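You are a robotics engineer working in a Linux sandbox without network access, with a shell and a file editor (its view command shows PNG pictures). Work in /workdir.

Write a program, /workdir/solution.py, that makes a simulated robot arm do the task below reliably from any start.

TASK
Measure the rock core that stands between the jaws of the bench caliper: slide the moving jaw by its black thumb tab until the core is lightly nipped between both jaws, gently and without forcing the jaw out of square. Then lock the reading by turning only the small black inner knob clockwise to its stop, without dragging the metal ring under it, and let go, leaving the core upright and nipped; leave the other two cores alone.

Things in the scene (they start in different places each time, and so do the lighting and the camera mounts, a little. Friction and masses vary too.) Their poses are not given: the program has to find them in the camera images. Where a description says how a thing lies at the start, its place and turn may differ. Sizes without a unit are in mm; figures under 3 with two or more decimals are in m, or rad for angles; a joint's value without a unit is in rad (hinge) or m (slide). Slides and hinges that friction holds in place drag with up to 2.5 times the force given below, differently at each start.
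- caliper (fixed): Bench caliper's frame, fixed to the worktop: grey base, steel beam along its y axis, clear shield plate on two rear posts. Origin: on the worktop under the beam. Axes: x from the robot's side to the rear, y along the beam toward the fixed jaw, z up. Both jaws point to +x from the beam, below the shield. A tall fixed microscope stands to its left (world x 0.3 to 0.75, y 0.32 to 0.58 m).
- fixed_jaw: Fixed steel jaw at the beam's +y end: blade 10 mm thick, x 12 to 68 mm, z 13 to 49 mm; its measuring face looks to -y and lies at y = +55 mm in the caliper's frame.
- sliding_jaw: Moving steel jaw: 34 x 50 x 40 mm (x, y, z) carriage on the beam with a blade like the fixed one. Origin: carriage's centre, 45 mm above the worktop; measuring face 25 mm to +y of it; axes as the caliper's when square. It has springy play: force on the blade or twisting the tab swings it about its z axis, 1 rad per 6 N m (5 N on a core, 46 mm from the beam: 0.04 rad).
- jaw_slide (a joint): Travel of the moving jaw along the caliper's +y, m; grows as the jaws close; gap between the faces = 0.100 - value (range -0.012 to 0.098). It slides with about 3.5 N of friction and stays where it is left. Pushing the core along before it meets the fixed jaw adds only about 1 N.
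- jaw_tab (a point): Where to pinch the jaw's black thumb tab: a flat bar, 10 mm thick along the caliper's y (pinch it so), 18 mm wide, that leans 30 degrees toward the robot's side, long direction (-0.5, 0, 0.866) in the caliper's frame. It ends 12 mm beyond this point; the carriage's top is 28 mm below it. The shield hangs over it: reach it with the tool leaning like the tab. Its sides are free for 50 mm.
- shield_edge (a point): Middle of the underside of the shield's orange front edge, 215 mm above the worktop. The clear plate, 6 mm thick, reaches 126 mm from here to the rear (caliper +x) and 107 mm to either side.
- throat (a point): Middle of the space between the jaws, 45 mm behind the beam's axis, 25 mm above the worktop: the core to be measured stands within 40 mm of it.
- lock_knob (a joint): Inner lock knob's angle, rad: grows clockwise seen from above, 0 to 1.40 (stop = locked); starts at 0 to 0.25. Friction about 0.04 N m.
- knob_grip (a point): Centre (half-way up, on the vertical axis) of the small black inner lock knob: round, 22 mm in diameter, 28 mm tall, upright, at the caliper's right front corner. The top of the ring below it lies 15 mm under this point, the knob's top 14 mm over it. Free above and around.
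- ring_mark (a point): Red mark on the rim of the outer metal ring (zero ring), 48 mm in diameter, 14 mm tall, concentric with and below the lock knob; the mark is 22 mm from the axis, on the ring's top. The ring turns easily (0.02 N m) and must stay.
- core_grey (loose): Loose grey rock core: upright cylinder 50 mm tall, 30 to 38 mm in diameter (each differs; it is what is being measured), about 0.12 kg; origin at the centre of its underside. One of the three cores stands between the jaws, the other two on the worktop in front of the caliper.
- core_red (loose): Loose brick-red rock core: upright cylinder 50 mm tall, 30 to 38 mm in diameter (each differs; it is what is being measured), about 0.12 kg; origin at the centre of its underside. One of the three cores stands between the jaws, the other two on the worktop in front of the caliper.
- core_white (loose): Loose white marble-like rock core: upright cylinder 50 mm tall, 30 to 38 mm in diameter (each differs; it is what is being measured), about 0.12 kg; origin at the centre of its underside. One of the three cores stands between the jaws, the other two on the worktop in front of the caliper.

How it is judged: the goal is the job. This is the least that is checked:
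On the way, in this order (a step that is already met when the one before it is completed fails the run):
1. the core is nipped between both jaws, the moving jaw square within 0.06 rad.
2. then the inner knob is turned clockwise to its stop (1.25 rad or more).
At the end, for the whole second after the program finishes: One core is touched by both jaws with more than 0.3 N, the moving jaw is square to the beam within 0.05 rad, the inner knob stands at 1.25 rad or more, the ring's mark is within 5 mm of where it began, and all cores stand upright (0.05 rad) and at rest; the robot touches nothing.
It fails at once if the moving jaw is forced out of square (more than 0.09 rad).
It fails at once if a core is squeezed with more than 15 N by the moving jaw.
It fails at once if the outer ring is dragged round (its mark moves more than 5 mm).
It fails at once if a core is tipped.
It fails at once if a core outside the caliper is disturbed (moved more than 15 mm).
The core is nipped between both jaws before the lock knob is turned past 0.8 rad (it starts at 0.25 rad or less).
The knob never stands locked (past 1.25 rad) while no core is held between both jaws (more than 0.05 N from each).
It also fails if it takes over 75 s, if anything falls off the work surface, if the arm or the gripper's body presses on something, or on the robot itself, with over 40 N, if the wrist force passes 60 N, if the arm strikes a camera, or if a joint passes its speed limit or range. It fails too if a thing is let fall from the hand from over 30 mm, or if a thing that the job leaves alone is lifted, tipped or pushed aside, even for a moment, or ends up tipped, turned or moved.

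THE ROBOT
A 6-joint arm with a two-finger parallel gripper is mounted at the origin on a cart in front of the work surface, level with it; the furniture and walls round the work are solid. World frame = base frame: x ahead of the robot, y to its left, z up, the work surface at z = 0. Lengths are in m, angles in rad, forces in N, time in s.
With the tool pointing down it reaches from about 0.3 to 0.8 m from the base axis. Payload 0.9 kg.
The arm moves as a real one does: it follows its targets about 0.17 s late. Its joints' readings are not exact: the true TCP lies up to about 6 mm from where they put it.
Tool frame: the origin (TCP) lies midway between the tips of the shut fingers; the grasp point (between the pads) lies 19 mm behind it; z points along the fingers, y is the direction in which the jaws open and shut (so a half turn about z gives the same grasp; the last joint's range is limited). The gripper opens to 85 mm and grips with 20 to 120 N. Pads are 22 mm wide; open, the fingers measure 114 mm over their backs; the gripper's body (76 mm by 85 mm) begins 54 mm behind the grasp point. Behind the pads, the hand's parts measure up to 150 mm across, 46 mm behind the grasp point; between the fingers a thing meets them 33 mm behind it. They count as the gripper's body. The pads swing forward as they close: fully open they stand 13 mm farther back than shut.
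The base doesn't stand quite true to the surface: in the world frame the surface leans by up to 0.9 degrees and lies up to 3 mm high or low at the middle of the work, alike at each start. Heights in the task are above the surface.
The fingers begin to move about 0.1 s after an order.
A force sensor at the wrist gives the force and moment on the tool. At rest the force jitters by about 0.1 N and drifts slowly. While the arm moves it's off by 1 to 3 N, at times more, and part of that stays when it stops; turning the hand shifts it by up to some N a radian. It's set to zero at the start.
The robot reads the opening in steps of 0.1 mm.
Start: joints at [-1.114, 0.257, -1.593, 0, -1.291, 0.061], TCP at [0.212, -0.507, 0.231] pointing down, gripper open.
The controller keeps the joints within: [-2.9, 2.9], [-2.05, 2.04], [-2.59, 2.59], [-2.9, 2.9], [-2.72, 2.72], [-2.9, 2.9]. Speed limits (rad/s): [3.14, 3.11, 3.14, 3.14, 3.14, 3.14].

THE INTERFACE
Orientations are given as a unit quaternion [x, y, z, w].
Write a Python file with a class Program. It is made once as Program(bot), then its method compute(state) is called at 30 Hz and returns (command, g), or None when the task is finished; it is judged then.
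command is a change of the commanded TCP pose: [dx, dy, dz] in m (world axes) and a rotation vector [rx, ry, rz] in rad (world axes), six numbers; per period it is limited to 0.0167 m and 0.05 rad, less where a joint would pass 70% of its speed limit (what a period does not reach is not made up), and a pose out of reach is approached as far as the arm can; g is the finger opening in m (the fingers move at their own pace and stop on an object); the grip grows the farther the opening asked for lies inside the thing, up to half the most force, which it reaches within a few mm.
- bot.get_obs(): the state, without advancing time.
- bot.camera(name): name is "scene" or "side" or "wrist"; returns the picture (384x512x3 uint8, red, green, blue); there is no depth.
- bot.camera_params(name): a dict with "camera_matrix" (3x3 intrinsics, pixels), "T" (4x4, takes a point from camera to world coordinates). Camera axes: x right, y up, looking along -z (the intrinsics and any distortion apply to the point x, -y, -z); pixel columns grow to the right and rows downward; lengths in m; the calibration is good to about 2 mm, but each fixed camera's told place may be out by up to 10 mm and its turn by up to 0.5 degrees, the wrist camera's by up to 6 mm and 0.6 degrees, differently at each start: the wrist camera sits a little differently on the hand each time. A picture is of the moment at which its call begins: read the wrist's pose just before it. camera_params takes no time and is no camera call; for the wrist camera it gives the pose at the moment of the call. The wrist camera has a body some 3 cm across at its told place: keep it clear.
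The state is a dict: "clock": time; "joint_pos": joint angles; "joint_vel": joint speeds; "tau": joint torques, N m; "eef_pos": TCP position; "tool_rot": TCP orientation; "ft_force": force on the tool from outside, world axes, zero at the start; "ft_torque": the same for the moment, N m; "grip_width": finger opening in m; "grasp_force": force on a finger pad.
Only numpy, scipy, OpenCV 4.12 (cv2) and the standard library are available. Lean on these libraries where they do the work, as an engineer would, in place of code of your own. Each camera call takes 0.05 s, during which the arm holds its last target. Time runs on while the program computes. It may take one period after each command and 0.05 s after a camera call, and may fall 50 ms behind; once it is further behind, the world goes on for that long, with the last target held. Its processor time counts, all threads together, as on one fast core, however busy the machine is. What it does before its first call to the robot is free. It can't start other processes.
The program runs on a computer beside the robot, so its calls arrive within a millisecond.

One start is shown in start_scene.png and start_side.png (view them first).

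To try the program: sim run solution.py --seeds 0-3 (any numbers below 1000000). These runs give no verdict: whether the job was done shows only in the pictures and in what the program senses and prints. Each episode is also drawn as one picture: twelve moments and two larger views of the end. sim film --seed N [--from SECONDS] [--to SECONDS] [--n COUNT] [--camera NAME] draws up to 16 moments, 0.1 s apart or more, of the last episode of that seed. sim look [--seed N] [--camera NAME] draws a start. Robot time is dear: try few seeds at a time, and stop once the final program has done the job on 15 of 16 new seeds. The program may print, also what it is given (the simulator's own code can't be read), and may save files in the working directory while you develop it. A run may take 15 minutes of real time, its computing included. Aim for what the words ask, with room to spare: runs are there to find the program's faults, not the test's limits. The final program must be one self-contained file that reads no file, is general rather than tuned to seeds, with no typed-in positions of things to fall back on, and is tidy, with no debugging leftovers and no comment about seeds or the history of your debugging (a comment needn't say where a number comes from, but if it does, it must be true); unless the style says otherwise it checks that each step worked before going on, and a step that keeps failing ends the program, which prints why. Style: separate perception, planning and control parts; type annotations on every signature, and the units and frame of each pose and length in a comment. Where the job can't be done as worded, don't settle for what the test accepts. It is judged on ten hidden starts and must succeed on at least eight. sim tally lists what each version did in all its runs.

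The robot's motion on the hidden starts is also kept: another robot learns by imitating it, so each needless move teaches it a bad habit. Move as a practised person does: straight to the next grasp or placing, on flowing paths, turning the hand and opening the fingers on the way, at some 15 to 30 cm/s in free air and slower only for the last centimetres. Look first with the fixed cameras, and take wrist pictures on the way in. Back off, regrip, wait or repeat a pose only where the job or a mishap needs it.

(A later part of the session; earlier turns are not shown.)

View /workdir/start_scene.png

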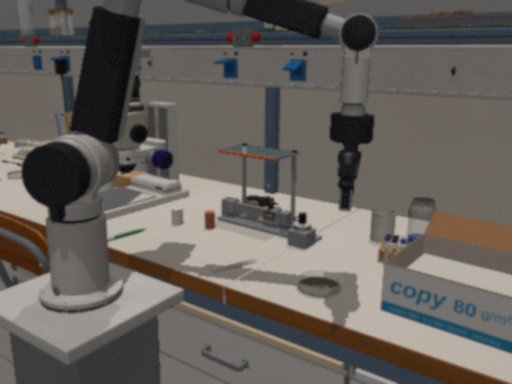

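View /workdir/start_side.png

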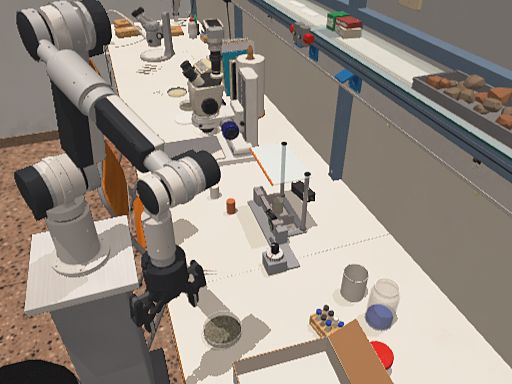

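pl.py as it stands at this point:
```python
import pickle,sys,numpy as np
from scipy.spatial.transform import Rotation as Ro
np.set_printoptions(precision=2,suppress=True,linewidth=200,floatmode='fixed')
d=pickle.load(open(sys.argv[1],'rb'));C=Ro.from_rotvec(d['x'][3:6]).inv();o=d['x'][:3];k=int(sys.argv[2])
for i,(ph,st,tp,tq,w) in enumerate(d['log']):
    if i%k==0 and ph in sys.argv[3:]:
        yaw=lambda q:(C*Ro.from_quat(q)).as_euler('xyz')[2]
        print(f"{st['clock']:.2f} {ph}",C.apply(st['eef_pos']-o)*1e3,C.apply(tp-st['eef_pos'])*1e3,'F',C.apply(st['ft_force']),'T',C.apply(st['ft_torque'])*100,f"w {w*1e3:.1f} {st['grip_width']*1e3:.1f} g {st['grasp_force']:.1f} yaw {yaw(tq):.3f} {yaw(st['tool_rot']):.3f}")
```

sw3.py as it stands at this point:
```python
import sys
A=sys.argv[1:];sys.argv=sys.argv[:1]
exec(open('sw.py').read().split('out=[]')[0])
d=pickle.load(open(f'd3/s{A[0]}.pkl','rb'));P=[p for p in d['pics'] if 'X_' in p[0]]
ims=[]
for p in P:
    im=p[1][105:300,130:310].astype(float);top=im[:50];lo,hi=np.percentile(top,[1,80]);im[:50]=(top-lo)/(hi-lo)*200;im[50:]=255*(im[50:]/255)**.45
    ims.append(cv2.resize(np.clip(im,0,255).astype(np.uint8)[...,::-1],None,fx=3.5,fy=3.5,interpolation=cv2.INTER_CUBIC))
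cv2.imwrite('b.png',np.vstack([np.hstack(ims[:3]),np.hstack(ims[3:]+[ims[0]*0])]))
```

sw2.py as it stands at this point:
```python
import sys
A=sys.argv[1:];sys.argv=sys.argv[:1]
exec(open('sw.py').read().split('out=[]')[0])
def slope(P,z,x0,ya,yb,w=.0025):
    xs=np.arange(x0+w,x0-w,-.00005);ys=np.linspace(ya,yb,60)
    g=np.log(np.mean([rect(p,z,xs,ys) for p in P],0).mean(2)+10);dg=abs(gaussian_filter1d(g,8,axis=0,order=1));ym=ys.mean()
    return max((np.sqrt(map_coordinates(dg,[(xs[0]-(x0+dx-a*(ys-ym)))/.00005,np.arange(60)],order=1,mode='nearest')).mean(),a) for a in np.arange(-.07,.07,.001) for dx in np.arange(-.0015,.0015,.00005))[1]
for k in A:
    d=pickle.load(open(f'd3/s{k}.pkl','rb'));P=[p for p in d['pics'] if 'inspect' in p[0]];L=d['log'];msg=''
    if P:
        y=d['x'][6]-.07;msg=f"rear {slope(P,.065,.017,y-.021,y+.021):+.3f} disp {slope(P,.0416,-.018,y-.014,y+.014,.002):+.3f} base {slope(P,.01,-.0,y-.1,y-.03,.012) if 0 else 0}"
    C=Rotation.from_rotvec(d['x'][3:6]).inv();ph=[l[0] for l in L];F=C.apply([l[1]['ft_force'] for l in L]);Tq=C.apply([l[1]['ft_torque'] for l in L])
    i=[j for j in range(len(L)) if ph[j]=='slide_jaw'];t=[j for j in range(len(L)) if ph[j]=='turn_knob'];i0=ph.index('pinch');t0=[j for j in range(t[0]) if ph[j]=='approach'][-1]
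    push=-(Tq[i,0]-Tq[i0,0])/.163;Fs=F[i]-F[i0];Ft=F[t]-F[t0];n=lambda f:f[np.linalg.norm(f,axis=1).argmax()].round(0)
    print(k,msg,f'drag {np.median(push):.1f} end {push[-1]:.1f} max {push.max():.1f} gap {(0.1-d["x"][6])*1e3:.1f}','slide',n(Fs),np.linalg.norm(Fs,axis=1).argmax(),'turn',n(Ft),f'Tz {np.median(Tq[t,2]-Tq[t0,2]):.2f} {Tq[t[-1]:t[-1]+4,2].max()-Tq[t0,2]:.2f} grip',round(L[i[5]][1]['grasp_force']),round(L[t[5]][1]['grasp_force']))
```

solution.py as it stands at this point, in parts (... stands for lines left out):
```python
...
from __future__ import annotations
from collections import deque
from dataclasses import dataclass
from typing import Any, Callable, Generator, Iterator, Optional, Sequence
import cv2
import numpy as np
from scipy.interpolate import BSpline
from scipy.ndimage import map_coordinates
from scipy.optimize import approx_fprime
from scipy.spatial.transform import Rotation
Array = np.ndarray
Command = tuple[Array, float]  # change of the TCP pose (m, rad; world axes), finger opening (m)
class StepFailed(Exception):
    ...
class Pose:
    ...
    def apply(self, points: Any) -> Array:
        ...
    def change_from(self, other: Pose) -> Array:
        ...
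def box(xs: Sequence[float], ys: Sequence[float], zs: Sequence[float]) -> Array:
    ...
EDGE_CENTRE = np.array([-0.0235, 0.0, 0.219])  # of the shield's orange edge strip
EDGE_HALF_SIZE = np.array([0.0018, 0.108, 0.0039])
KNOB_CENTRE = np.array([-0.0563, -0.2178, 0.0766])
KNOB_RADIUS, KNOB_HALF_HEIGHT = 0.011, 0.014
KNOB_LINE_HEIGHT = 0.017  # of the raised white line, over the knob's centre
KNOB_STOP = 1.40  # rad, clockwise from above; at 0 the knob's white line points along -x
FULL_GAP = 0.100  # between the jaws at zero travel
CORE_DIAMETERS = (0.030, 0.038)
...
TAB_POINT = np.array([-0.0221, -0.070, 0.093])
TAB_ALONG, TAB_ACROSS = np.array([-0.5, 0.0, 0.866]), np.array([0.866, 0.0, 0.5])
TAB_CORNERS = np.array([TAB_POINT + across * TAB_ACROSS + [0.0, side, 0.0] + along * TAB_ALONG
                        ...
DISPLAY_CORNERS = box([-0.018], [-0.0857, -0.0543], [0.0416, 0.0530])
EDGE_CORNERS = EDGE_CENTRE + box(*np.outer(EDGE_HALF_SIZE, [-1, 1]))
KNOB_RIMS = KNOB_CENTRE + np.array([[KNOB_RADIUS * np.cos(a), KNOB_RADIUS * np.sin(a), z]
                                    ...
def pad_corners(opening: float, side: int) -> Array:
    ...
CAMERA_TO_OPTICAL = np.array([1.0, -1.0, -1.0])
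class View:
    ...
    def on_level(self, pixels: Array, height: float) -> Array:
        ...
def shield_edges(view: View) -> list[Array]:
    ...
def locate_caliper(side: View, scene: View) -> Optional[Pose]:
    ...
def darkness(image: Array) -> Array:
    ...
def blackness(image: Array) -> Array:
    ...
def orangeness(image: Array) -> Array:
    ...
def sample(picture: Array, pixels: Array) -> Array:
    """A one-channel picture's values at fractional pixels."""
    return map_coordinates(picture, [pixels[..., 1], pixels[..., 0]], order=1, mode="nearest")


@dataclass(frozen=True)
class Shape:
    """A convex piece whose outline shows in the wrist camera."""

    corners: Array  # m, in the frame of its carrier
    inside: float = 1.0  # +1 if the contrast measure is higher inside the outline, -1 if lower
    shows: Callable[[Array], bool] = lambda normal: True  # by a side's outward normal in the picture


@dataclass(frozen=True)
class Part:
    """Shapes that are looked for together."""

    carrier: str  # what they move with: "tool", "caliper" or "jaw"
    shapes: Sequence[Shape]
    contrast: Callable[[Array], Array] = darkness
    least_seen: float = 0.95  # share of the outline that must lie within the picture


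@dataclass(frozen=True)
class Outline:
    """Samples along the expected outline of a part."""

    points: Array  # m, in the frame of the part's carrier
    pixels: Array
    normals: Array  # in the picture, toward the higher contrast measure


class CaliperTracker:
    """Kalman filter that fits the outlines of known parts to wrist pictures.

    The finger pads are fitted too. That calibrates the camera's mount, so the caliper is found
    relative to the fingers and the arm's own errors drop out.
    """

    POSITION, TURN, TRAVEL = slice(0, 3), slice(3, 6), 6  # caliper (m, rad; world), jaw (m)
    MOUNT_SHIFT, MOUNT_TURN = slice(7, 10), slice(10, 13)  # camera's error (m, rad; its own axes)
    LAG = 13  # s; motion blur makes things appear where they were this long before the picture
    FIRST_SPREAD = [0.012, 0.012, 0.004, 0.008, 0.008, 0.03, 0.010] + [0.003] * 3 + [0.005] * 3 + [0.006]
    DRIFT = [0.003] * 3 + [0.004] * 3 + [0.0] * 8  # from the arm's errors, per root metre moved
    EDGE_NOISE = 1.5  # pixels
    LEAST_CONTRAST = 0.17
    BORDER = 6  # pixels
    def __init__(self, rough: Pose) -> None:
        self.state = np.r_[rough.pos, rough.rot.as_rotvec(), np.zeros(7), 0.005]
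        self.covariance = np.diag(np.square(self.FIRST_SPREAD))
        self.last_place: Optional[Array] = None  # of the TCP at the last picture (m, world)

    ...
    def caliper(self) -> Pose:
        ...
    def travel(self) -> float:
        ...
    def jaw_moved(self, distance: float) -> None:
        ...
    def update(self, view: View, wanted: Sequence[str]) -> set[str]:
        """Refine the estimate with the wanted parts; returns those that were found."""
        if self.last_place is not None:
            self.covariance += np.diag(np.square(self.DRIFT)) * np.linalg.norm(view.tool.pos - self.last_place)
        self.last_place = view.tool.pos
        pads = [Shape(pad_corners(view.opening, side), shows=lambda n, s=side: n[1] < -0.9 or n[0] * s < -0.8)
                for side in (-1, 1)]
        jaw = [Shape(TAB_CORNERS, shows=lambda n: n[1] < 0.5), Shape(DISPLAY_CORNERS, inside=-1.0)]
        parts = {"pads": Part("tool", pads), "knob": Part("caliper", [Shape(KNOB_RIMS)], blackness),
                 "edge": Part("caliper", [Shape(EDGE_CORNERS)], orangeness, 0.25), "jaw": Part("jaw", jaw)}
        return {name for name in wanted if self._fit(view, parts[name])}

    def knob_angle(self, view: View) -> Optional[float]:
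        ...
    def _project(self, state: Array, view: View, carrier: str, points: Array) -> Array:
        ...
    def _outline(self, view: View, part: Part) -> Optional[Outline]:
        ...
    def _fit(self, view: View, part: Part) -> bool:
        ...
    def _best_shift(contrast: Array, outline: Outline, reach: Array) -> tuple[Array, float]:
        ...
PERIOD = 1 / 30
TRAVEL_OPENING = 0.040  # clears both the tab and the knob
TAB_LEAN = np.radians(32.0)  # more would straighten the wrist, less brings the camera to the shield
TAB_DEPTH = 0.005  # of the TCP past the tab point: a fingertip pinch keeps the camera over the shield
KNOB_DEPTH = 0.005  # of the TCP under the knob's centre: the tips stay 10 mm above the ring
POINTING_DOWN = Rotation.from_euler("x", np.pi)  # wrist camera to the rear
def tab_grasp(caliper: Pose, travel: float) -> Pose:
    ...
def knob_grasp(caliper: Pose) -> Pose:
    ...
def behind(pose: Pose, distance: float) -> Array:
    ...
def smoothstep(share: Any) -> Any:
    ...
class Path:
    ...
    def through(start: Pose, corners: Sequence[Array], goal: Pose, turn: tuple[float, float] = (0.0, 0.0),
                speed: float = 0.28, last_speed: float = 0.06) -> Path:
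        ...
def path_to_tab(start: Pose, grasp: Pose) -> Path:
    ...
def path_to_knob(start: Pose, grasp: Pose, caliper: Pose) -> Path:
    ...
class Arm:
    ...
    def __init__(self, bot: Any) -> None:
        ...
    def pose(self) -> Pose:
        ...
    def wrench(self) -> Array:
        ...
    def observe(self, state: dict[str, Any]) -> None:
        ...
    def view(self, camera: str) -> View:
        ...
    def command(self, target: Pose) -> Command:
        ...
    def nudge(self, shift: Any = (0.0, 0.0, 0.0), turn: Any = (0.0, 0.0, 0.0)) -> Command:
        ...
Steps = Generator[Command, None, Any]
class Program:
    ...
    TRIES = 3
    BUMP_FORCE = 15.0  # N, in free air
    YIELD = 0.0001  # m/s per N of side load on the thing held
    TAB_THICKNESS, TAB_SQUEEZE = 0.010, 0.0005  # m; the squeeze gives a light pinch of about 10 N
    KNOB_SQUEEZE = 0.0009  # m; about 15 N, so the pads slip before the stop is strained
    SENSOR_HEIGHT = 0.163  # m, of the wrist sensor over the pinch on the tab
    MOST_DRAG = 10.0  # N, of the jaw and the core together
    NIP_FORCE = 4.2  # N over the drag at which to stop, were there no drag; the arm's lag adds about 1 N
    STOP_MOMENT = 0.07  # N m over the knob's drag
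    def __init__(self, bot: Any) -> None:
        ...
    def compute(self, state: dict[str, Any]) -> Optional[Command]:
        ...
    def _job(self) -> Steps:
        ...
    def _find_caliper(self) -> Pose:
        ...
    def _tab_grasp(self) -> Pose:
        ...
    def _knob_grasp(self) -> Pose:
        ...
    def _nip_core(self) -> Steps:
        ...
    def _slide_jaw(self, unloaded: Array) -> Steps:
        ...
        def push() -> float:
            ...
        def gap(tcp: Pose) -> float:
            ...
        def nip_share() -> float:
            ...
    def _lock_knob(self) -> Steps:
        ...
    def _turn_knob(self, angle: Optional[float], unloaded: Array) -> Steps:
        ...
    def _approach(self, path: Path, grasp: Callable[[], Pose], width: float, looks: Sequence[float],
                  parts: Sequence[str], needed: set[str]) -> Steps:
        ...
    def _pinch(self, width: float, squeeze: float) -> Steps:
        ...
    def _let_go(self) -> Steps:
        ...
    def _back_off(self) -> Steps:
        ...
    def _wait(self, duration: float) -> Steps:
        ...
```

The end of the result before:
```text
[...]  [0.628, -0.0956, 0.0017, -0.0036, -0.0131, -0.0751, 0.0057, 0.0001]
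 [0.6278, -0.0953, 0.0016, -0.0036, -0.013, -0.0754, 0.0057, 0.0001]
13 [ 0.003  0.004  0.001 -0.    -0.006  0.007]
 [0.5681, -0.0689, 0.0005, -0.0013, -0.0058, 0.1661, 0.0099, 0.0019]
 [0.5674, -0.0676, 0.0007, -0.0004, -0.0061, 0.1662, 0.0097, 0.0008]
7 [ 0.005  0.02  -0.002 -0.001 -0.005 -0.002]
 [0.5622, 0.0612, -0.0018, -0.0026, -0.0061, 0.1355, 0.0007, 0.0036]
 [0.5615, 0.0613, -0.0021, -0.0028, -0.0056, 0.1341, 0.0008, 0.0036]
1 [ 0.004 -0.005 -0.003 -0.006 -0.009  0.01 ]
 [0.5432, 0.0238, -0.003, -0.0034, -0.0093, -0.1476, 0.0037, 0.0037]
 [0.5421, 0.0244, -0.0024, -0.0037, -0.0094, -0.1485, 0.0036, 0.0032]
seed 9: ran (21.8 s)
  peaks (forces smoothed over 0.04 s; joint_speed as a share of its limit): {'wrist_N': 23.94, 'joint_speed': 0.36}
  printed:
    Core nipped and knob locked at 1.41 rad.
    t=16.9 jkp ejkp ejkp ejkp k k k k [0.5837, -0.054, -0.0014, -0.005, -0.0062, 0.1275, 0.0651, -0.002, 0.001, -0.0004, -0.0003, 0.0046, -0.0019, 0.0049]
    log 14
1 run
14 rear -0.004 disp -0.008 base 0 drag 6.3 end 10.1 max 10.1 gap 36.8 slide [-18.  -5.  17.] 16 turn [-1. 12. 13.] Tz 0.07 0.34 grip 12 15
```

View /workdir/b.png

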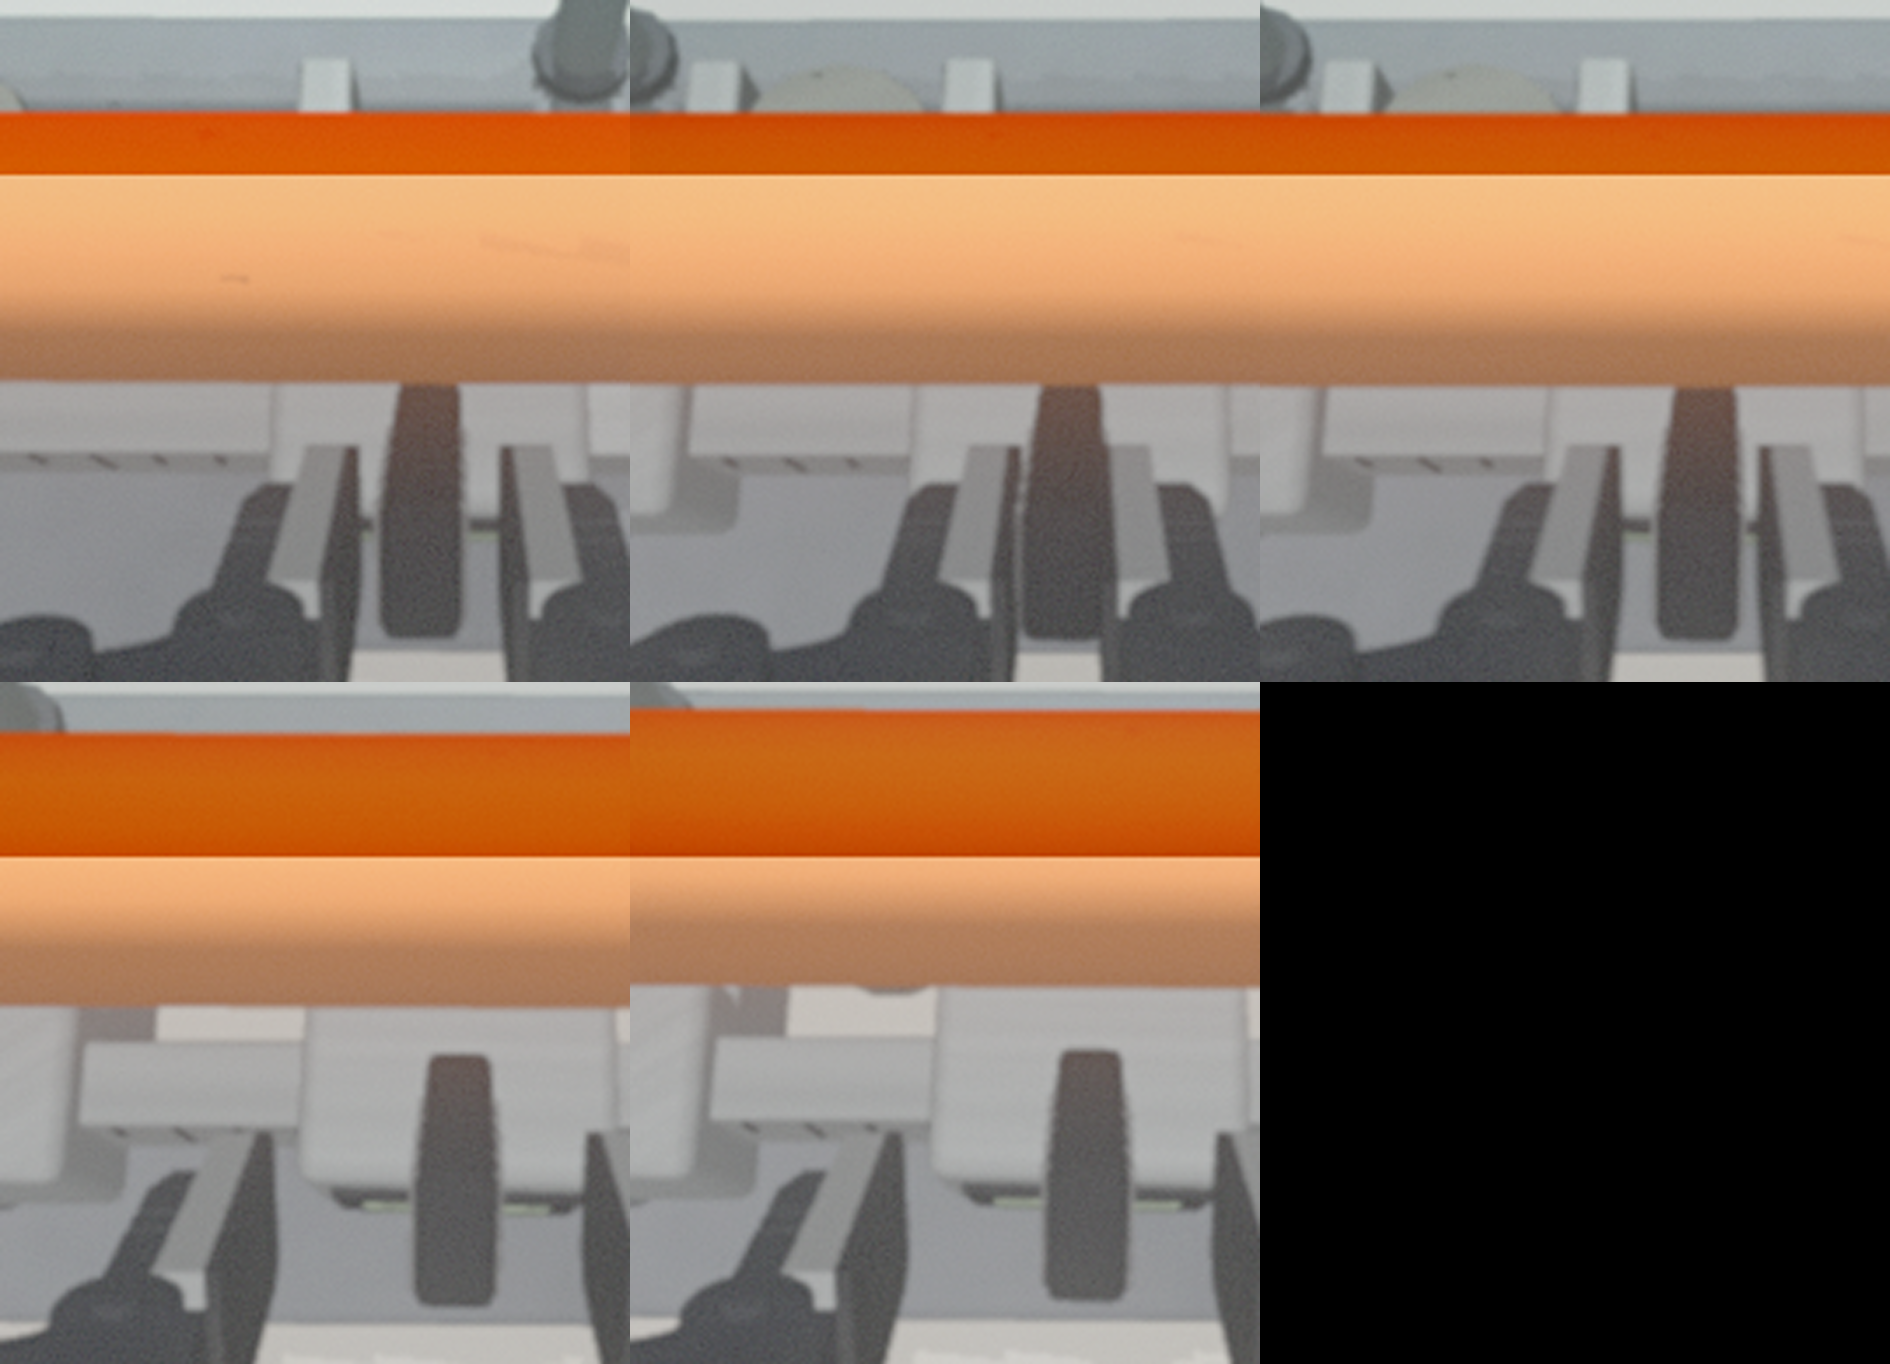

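```bash
cd /workdir; python3 pl.py d3/s10.pkl 2 approach | awk '$1>7' | head -16 | cut -c1-130; cat > sw4.py <<'E'
import sys
A=sys.argv[1:];sys.argv=sys.argv[:1]
exec(open('sw.py').read().split('out=[]')[0])
d=pickle.load(open(f'd3/s{A[0]}.pkl','rb'));P=d['pics'];print([p[0] for p in P])
ims=[]
for i in map(int,A[1:]):
    p=P[i];y=p[7][6]-.07;im=rect(p,.065,np.arange(.035,-.035,-.0001),np.arange(y+.06,y-.04,-.0001));lo,hi=np.percentile(im,[1,95]);im=(np.clip((im-lo)/(hi-lo),0,1)*255).astype(np.uint8)[...,::-1].copy()
    for r in range(0,700,100): im[r,::4]=(0,255,0)
    ims.append(im)
cv2.imwrite('b.png',np.vstack([np.hstack(ims[:2]),np.hstack(ims[2:])]))
E
python3 sw4.py 14 9 10 11 -1
```

View /workdir/b.png

```text
7.37 approach [-19.07  -4.02  87.70] [-3.22  1.34  1.34] F [-0.86 -0.06 -0.19] T [ 0.89 35.32  0.40] w 40.0 28.0 g 0.0 yaw 0.004 0
7.43 approach [-19.96  -3.22  87.92] [-4.79  0.27  5.04] F [-0.66  1.18  0.01] T [ 2.26 35.28 -0.88] w 40.0 38.0 g 0.0 yaw 0.004 0
7.50 approach [-21.46  -2.78  89.20] [-7.45 -1.37 10.23] F [-0.84  0.60 -0.82] T [ 0.34 36.18 -0.91] w 40.0 40.0 g 0.0 yaw 0.004 0
7.57 approach [-23.85  -1.98  92.32] [-10.75  -5.58  15.67] F [-0.84  1.88 -0.48] T [ 2.79 35.67  0.31] w 40.0 40.0 g 0.0 yaw 0.00
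7.63 approach [-27.44  -2.22  97.86] [-13.03 -11.49  18.56] F [-1.07  2.43 -0.62] T [ 4.44 35.29  1.19] w 40.0 40.0 g 0.0 yaw 0.00
7.70 approach [-31.93  -5.03 105.53] [-13.71 -16.93  17.87] F [-0.96  1.80  0.02] T [ 3.89 35.37  0.25] w 40.0 40.0 g 0.0 yaw 0.00
7.77 approach [-36.63 -10.29 113.85] [-13.39 -21.39  15.03] F [-0.78  2.54  0.42] T [ 4.48 34.63  1.23] w 40.0 40.0 g 0.0 yaw 0.00
7.83 approach [-41.57 -17.97 121.26] [-12.10 -24.34  11.80] F [ 1.19  2.03 -0.70] T [ 1.63 32.10 -0.37] w 40.0 40.0 g 0.0 yaw 0.00
7.90 approach [-47.51 -26.31 125.99] [ -9.20 -27.17  10.18] F [-0.52  2.13 -0.53] T [ 2.23 35.82 -0.01] w 40.0 40.0 g 0.0 yaw 0.00
7.97 approach [-52.71 -35.75 129.56] [ -6.54 -29.24   8.87] F [-0.45  1.21 -0.23] T [ 2.69 36.76  0.39] w 40.0 40.0 g 0.0 yaw 0.00
8.03 approach [-56.29 -46.49 133.09] [ -5.10 -30.20   6.93] F [-0.26  1.03 -0.67] T [ 0.79 35.31 -0.60] w 40.0 40.0 g 0.0 yaw 0.00
8.10 approach [-58.70 -57.44 137.31] [ -4.49 -31.07   3.74] F [-1.35  1.10 -0.07] T [ 2.47 35.24  0.54] w 40.0 40.0 g 0.0 yaw 0.00
8.17 approach [-60.47 -68.91 141.09] [ -4.24 -31.48   0.55] F [-1.03  0.85  0.50] T [ 0.84 33.72 -1.55] w 40.0 40.0 g 0.0 yaw 0.00
8.23 approach [-62.20 -80.52 143.14] [ -3.87 -31.79  -1.20] F [ 1.12  0.82 -1.01] T [ 0.38 32.69 -1.37] w 40.0 40.0 g 0.0 yaw 0.00
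8.30 approach [-63.76 -92.04 144.10] [ -3.57 -32.20  -2.01] F [-0.56  0.81  0.71] T [ 0.86 30.80 -1.25] w 40.0 40.0 g 0.0 yaw 0.00
8.37 approach [ -65.11 -103.62  144.60] [ -3.36 -32.57  -2.55] F [-0.80  0.82 -0.36] T [ 1.73 28.65 -1.09] w 40.0 40.0 g 0.0 yaw 0
['side:', 'scene:', 'wrist:approach', 'wrist:approach', 'wrist:approach', 'wrist:approach', 'wrist:X_before', 'wrist:X_hold', 'wrist:X_rel0', 'wrist:X_rel1', 'wrist:X_rel2', 'wrist:approach', 'wrist:approach', 'wrist:approach', 'wrist:back_off', 'wrist:inspect', 'wrist:inspect', 'wrist:inspect']
```

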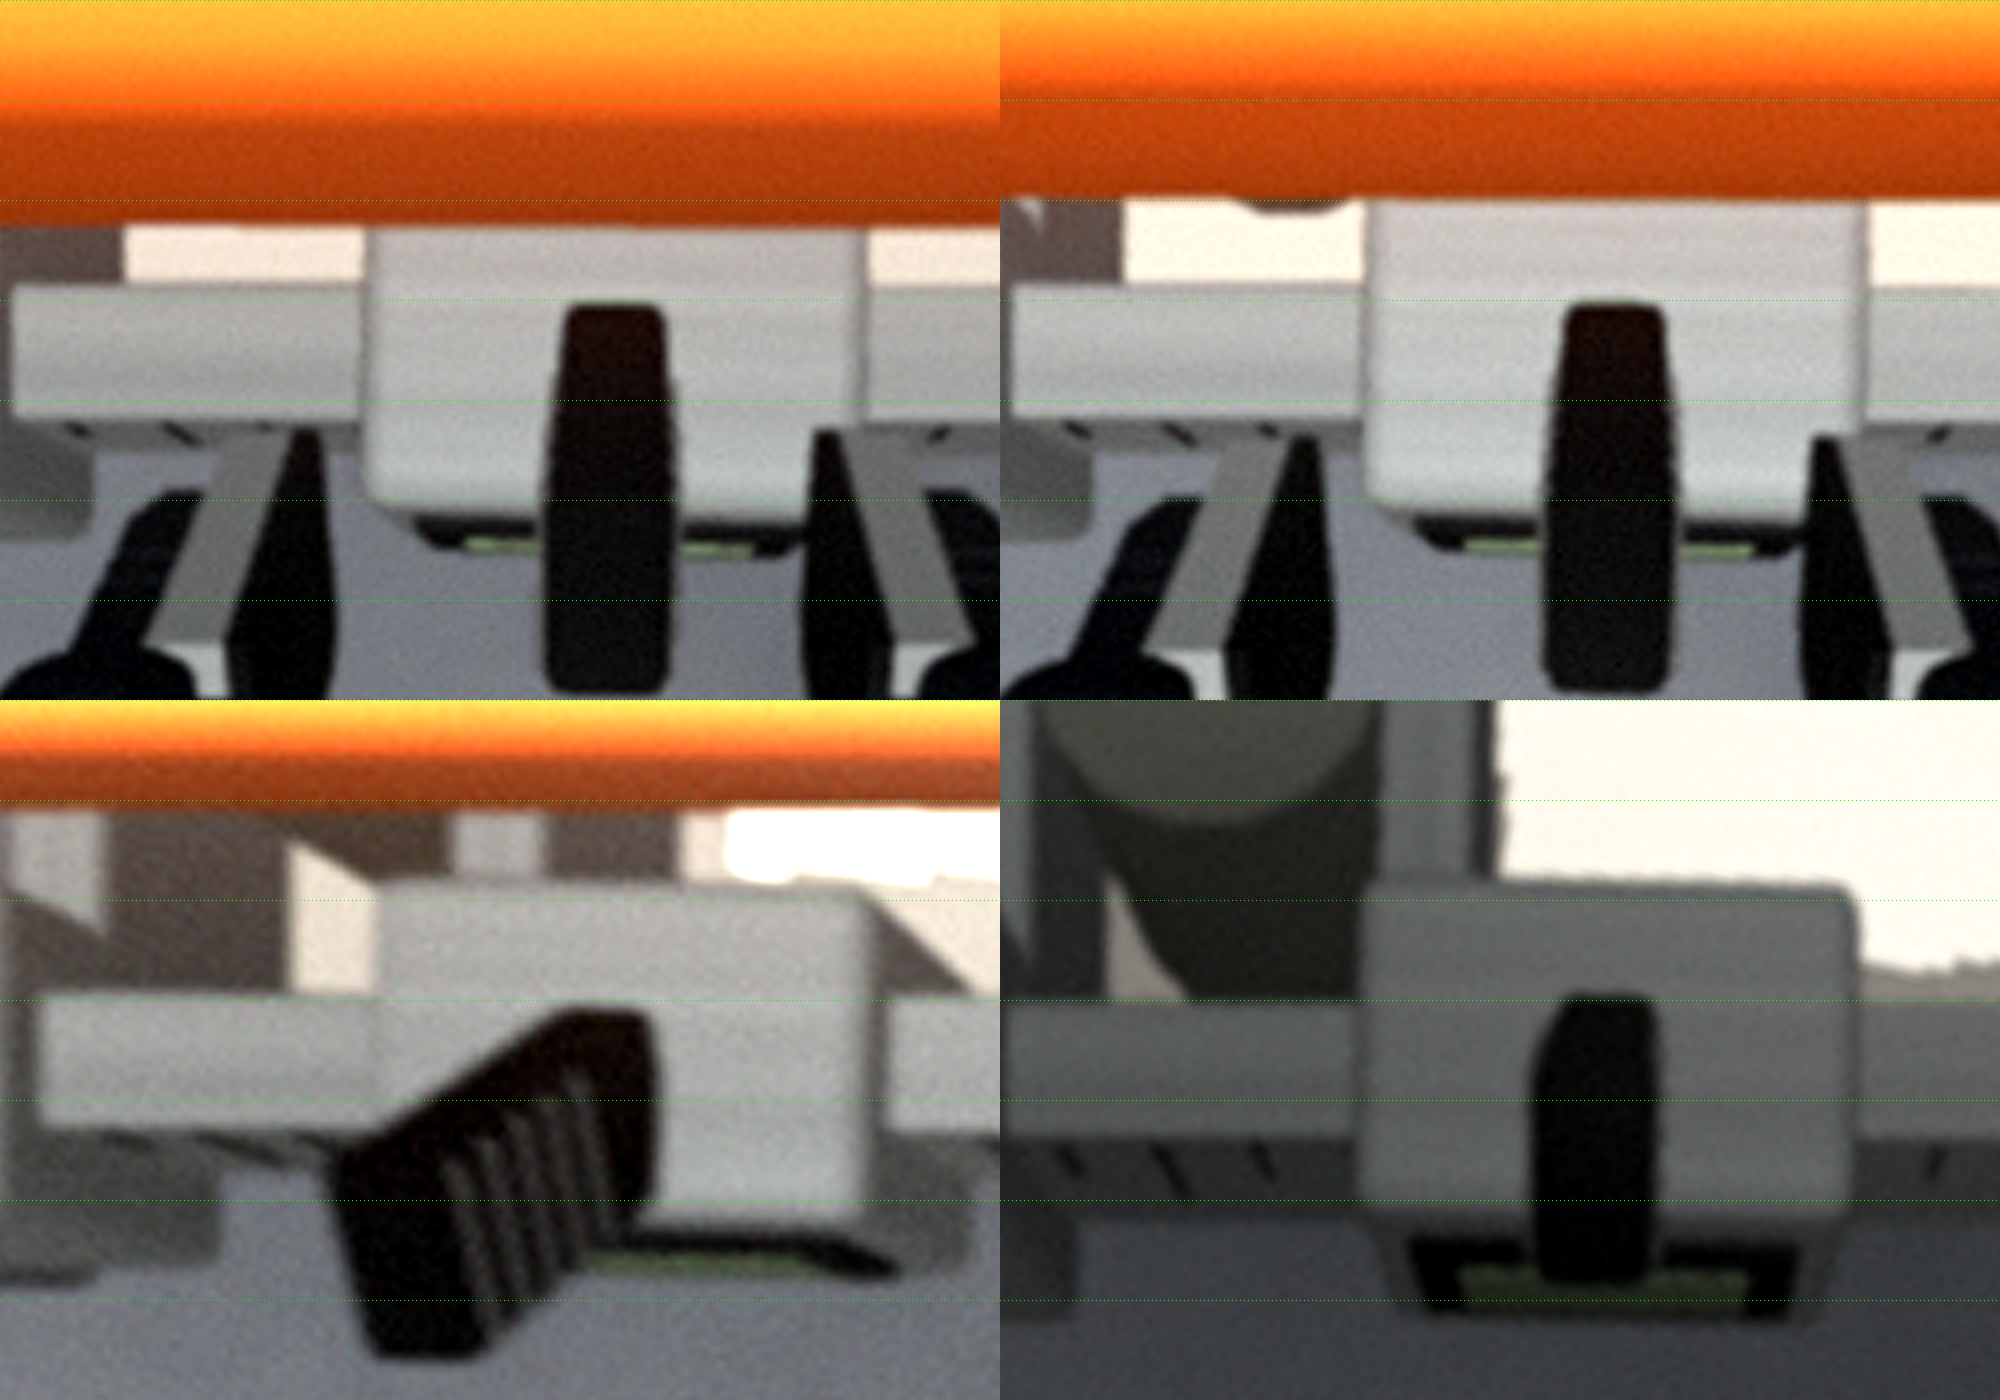

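```bash
cd /workdir; cat > rp2.py <<'E'
import pickle,numpy as np
np.set_printoptions(precision=1,suppress=True,linewidth=170,floatmode='fixed')
base=open('solution.py').read().replace('np.zeros(7), 0.005]','np.zeros(7), 0.0]')
noend=lambda s:s.replace('[Shape(EDGE_CORNERS)], orangeness','[Shape(EDGE_CORNERS, shows=lambda n: abs(n[1]) > 0.9)], orangeness').replace('0.004, 0.008, 0.008, 0.03','0.004, 0.006, 0.008, 0.03')
nolag=lambda s:s.replace('+ [0.006]','+ [1e-6]')
for name,src in (('lag',base),('noend lag',noend(base)),('noend nolag',nolag(noend(base)))):
    exec(src);print(name)
    for k in range(1,14):
        d=pickle.load(open(f'd3/s{k}.pkl','rb'));P=[p for p in d['pics'] if 'inspect' not in p[0]]
        def V(p):
            S=[l[1] for l in d['log']];i=max(1,int(np.argmin([np.linalg.norm(s['eef_pos']-p[4])+np.linalg.norm(s['tool_rot']-p[5]) for s in S])));f=lambda s:Pose(s['eef_pos'],Rotation.from_quat(s['tool_rot']))
            return View(p[1],p[2],p[3],Pose(p[4],Rotation.from_quat(p[5])),p[6],f(S[i]).change_from(f(S[i-1]))/(S[i]['clock']-S[i-1]['clock']))
        T=CaliperTracker(locate_caliper(V(P[0]),V(P[1])));n=0
        for p in P[2:6]: n+=len(T.update(V(p),('pads','knob','edge','jaw')))
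        a=T.state.copy();t=T.caliper.apply(TAB_POINT+[0,T.travel,0])
        for p in P[6:9]: n+=len(T.update(V(p),('knob',)))
        print(k,n,'rot',a[3:6]*1e3,'tab',t*1e3,'knob',T.caliper.apply(KNOB_CENTRE)*1e3,'lag',round(T.state[13]*1e3,1))
E
python3 rp2.py
```

```text
lag
1 18 rot [  -3.2   -9.5 -146.5] tab [510.7 -38.0  90.2] knob [ 453.6 -182.3   74.5] lag 2.8
2 18 rot [ -5.2  -3.3 -30.9] tab [ 595.6 -189.7   91.0] knob [ 555.7 -328.6   75.5] lag 1.1
3 18 rot [  -2.1   -5.5 -141.8] tab [ 608.0 -155.6   93.5] knob [ 550.9 -304.9   77.1] lag 0.2
4 18 rot [  1.8  -6.3 -79.7] tab [517.9  45.4  93.0] knob [ 471.1 -100.6   76.4] lag 0.0
5 18 rot [ -0.6  -5.3 -67.7] tab [522.9  -6.4  90.7] knob [ 477.9 -150.5   74.2] lag 0.7
6 18 rot [ -5.8  -7.1 129.8] tab [ 570.9 -122.4   92.0] knob [ 555.7 -276.7   76.3] lag 4.0
7 18 rot [ -2.3  -6.4 136.4] tab [549.2 -10.1  91.4] knob [ 534.4 -161.9   74.9] lag 3.1
8 18 rot [   2.6   -9.4 -107.9] tab [505.1  69.8  91.7] knob [453.5 -82.1  74.3] lag 1.0
9 19 rot [  -2.0   -5.4 -115.3] tab [ 545.5 -219.5   93.1] knob [ 495.0 -352.4   77.0] lag 0.5
10 18 rot [ -5.5  -7.2 129.3] tab [ 570.9 -122.4   91.9] knob [ 555.7 -276.7   76.3] lag 4.4
11 17 rot [ -16.9   -2.3 -169.0] tab [ 569.0 -167.8   93.9] knob [ 507.9 -314.3   78.6] lag 2.9
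12 18 rot [ -3.2 -13.6 -74.1] tab [ 599.9 -157.7   94.9] knob [ 554.4 -307.9   78.5] lag -0.6
13 18 rot [ -1.3  -6.0 166.6] tab [ 555.7 -131.7   93.5] knob [ 547.4 -291.8   77.2] lag 0.2
noend lag
1 18 rot [  -1.7   -7.2 -148.7] tab [511.8 -37.8  87.6] knob [ 453.3 -182.7   72.9] lag 3.4
2 18 rot [ -1.7  -2.7 -31.3] tab [ 596.0 -189.7   90.1] knob [ 555.6 -328.7   74.8] lag 1.4
3 18 rot [  -2.7   -3.0 -144.9] tab [ 608.9 -155.5   91.4] knob [ 550.7 -305.0   76.2] lag 0.4
4 18 rot [  2.2  -3.9 -81.8] tab [518.7  45.5  91.1] knob [ 471.0 -100.7   75.5] lag 0.2
5 18 rot [ -0.4  -3.5 -70.7] tab [524.0  -6.2  88.7] knob [ 477.7 -150.7   73.2] lag 1.0
6 18 rot [ -2.3  -6.2 129.9] tab [ 571.3 -122.3   91.0] knob [ 555.6 -276.9   75.6] lag 4.2
7 18 rot [  1.5  -4.1 134.3] tab [550.0  -9.9  89.0] knob [ 534.1 -162.3   73.3] lag 3.3
8 18 rot [   2.4   -5.7 -111.0] tab [506.4  69.9  88.8] knob [453.2 -82.4  72.7] lag 1.1
9 18 rot [   0.4   -5.6 -117.5] tab [ 546.6 -219.4   91.0] knob [ 494.8 -352.7   75.7] lag 0.4
10 18 rot [ -3.0  -6.4 129.1] tab [ 571.4 -122.3   90.9] knob [ 555.6 -276.9   75.7] lag 4.2
11 17 rot [  -2.1   -2.8 -169.2] tab [ 569.9 -167.9   88.9] knob [ 506.8 -314.9   74.1] lag 3.8
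12 18 rot [ -2.9 -11.6 -76.6] tab [ 600.6 -157.6   93.1] knob [ 554.2 -308.1   77.3] lag -0.0
13 18 rot [ -0.1  -5.5 166.5] tab [ 556.0 -131.5   92.7] knob [ 547.4 -291.9   76.8] lag 0.3
noend nolag
1 18 rot [  -1.2   -7.9 -147.4] tab [511.7 -37.7  87.9] knob [ 453.3 -183.0   73.5] lag 0.0
2 18 rot [ -1.3  -2.8 -30.3] tab [ 596.1 -189.7   90.2] knob [ 555.6 -328.9   75.0] lag 0.0
3 18 rot [  -2.7   -3.0 -144.8] tab [ 609.0 -155.4   91.5] knob [ 550.7 -305.0   76.2] lag 0.0
4 18 rot [  2.1  -3.6 -81.9] tab [518.6  45.4  91.1] knob [ 471.0 -100.8   75.5] lag 0.0
5 18 rot [ -0.4  -3.9 -70.5] tab [524.0  -6.2  88.7] knob [ 477.8 -150.8   73.4] lag 0.0
6 18 rot [ -1.9  -6.8 131.8] tab [ 571.5 -122.2   91.2] knob [ 555.7 -277.5   76.1] lag 0.0
7 18 rot [  1.6  -4.5 135.7] tab [550.1  -9.8  89.2] knob [ 534.2 -162.7   73.7] lag 0.0
8 18 rot [   2.7   -5.9 -110.0] tab [506.3  69.9  89.1] knob [453.3 -82.5  72.9] lag 0.0
9 18 rot [   0.4   -5.7 -117.2] tab [ 546.6 -219.4   91.1] knob [ 494.8 -352.7   75.8] lag 0.0
10 18 rot [ -2.6  -7.0 130.7] tab [ 571.6 -122.2   91.0] knob [ 555.7 -277.4   76.1] lag 0.0
11 17 rot [  -2.3   -2.7 -169.9] tab [ 569.8 -167.9   89.0] knob [ 506.7 -315.3   74.6] lag 0.0
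12 18 rot [ -3.0 -11.6 -76.8] tab [ 600.6 -157.6   93.1] knob [ 554.2 -308.1   77.2] lag -0.0
13 18 rot [  0.1  -5.5 166.9] tab [ 556.0 -131.4   92.6] knob [ 547.4 -291.9   76.8] lag 0.0
```

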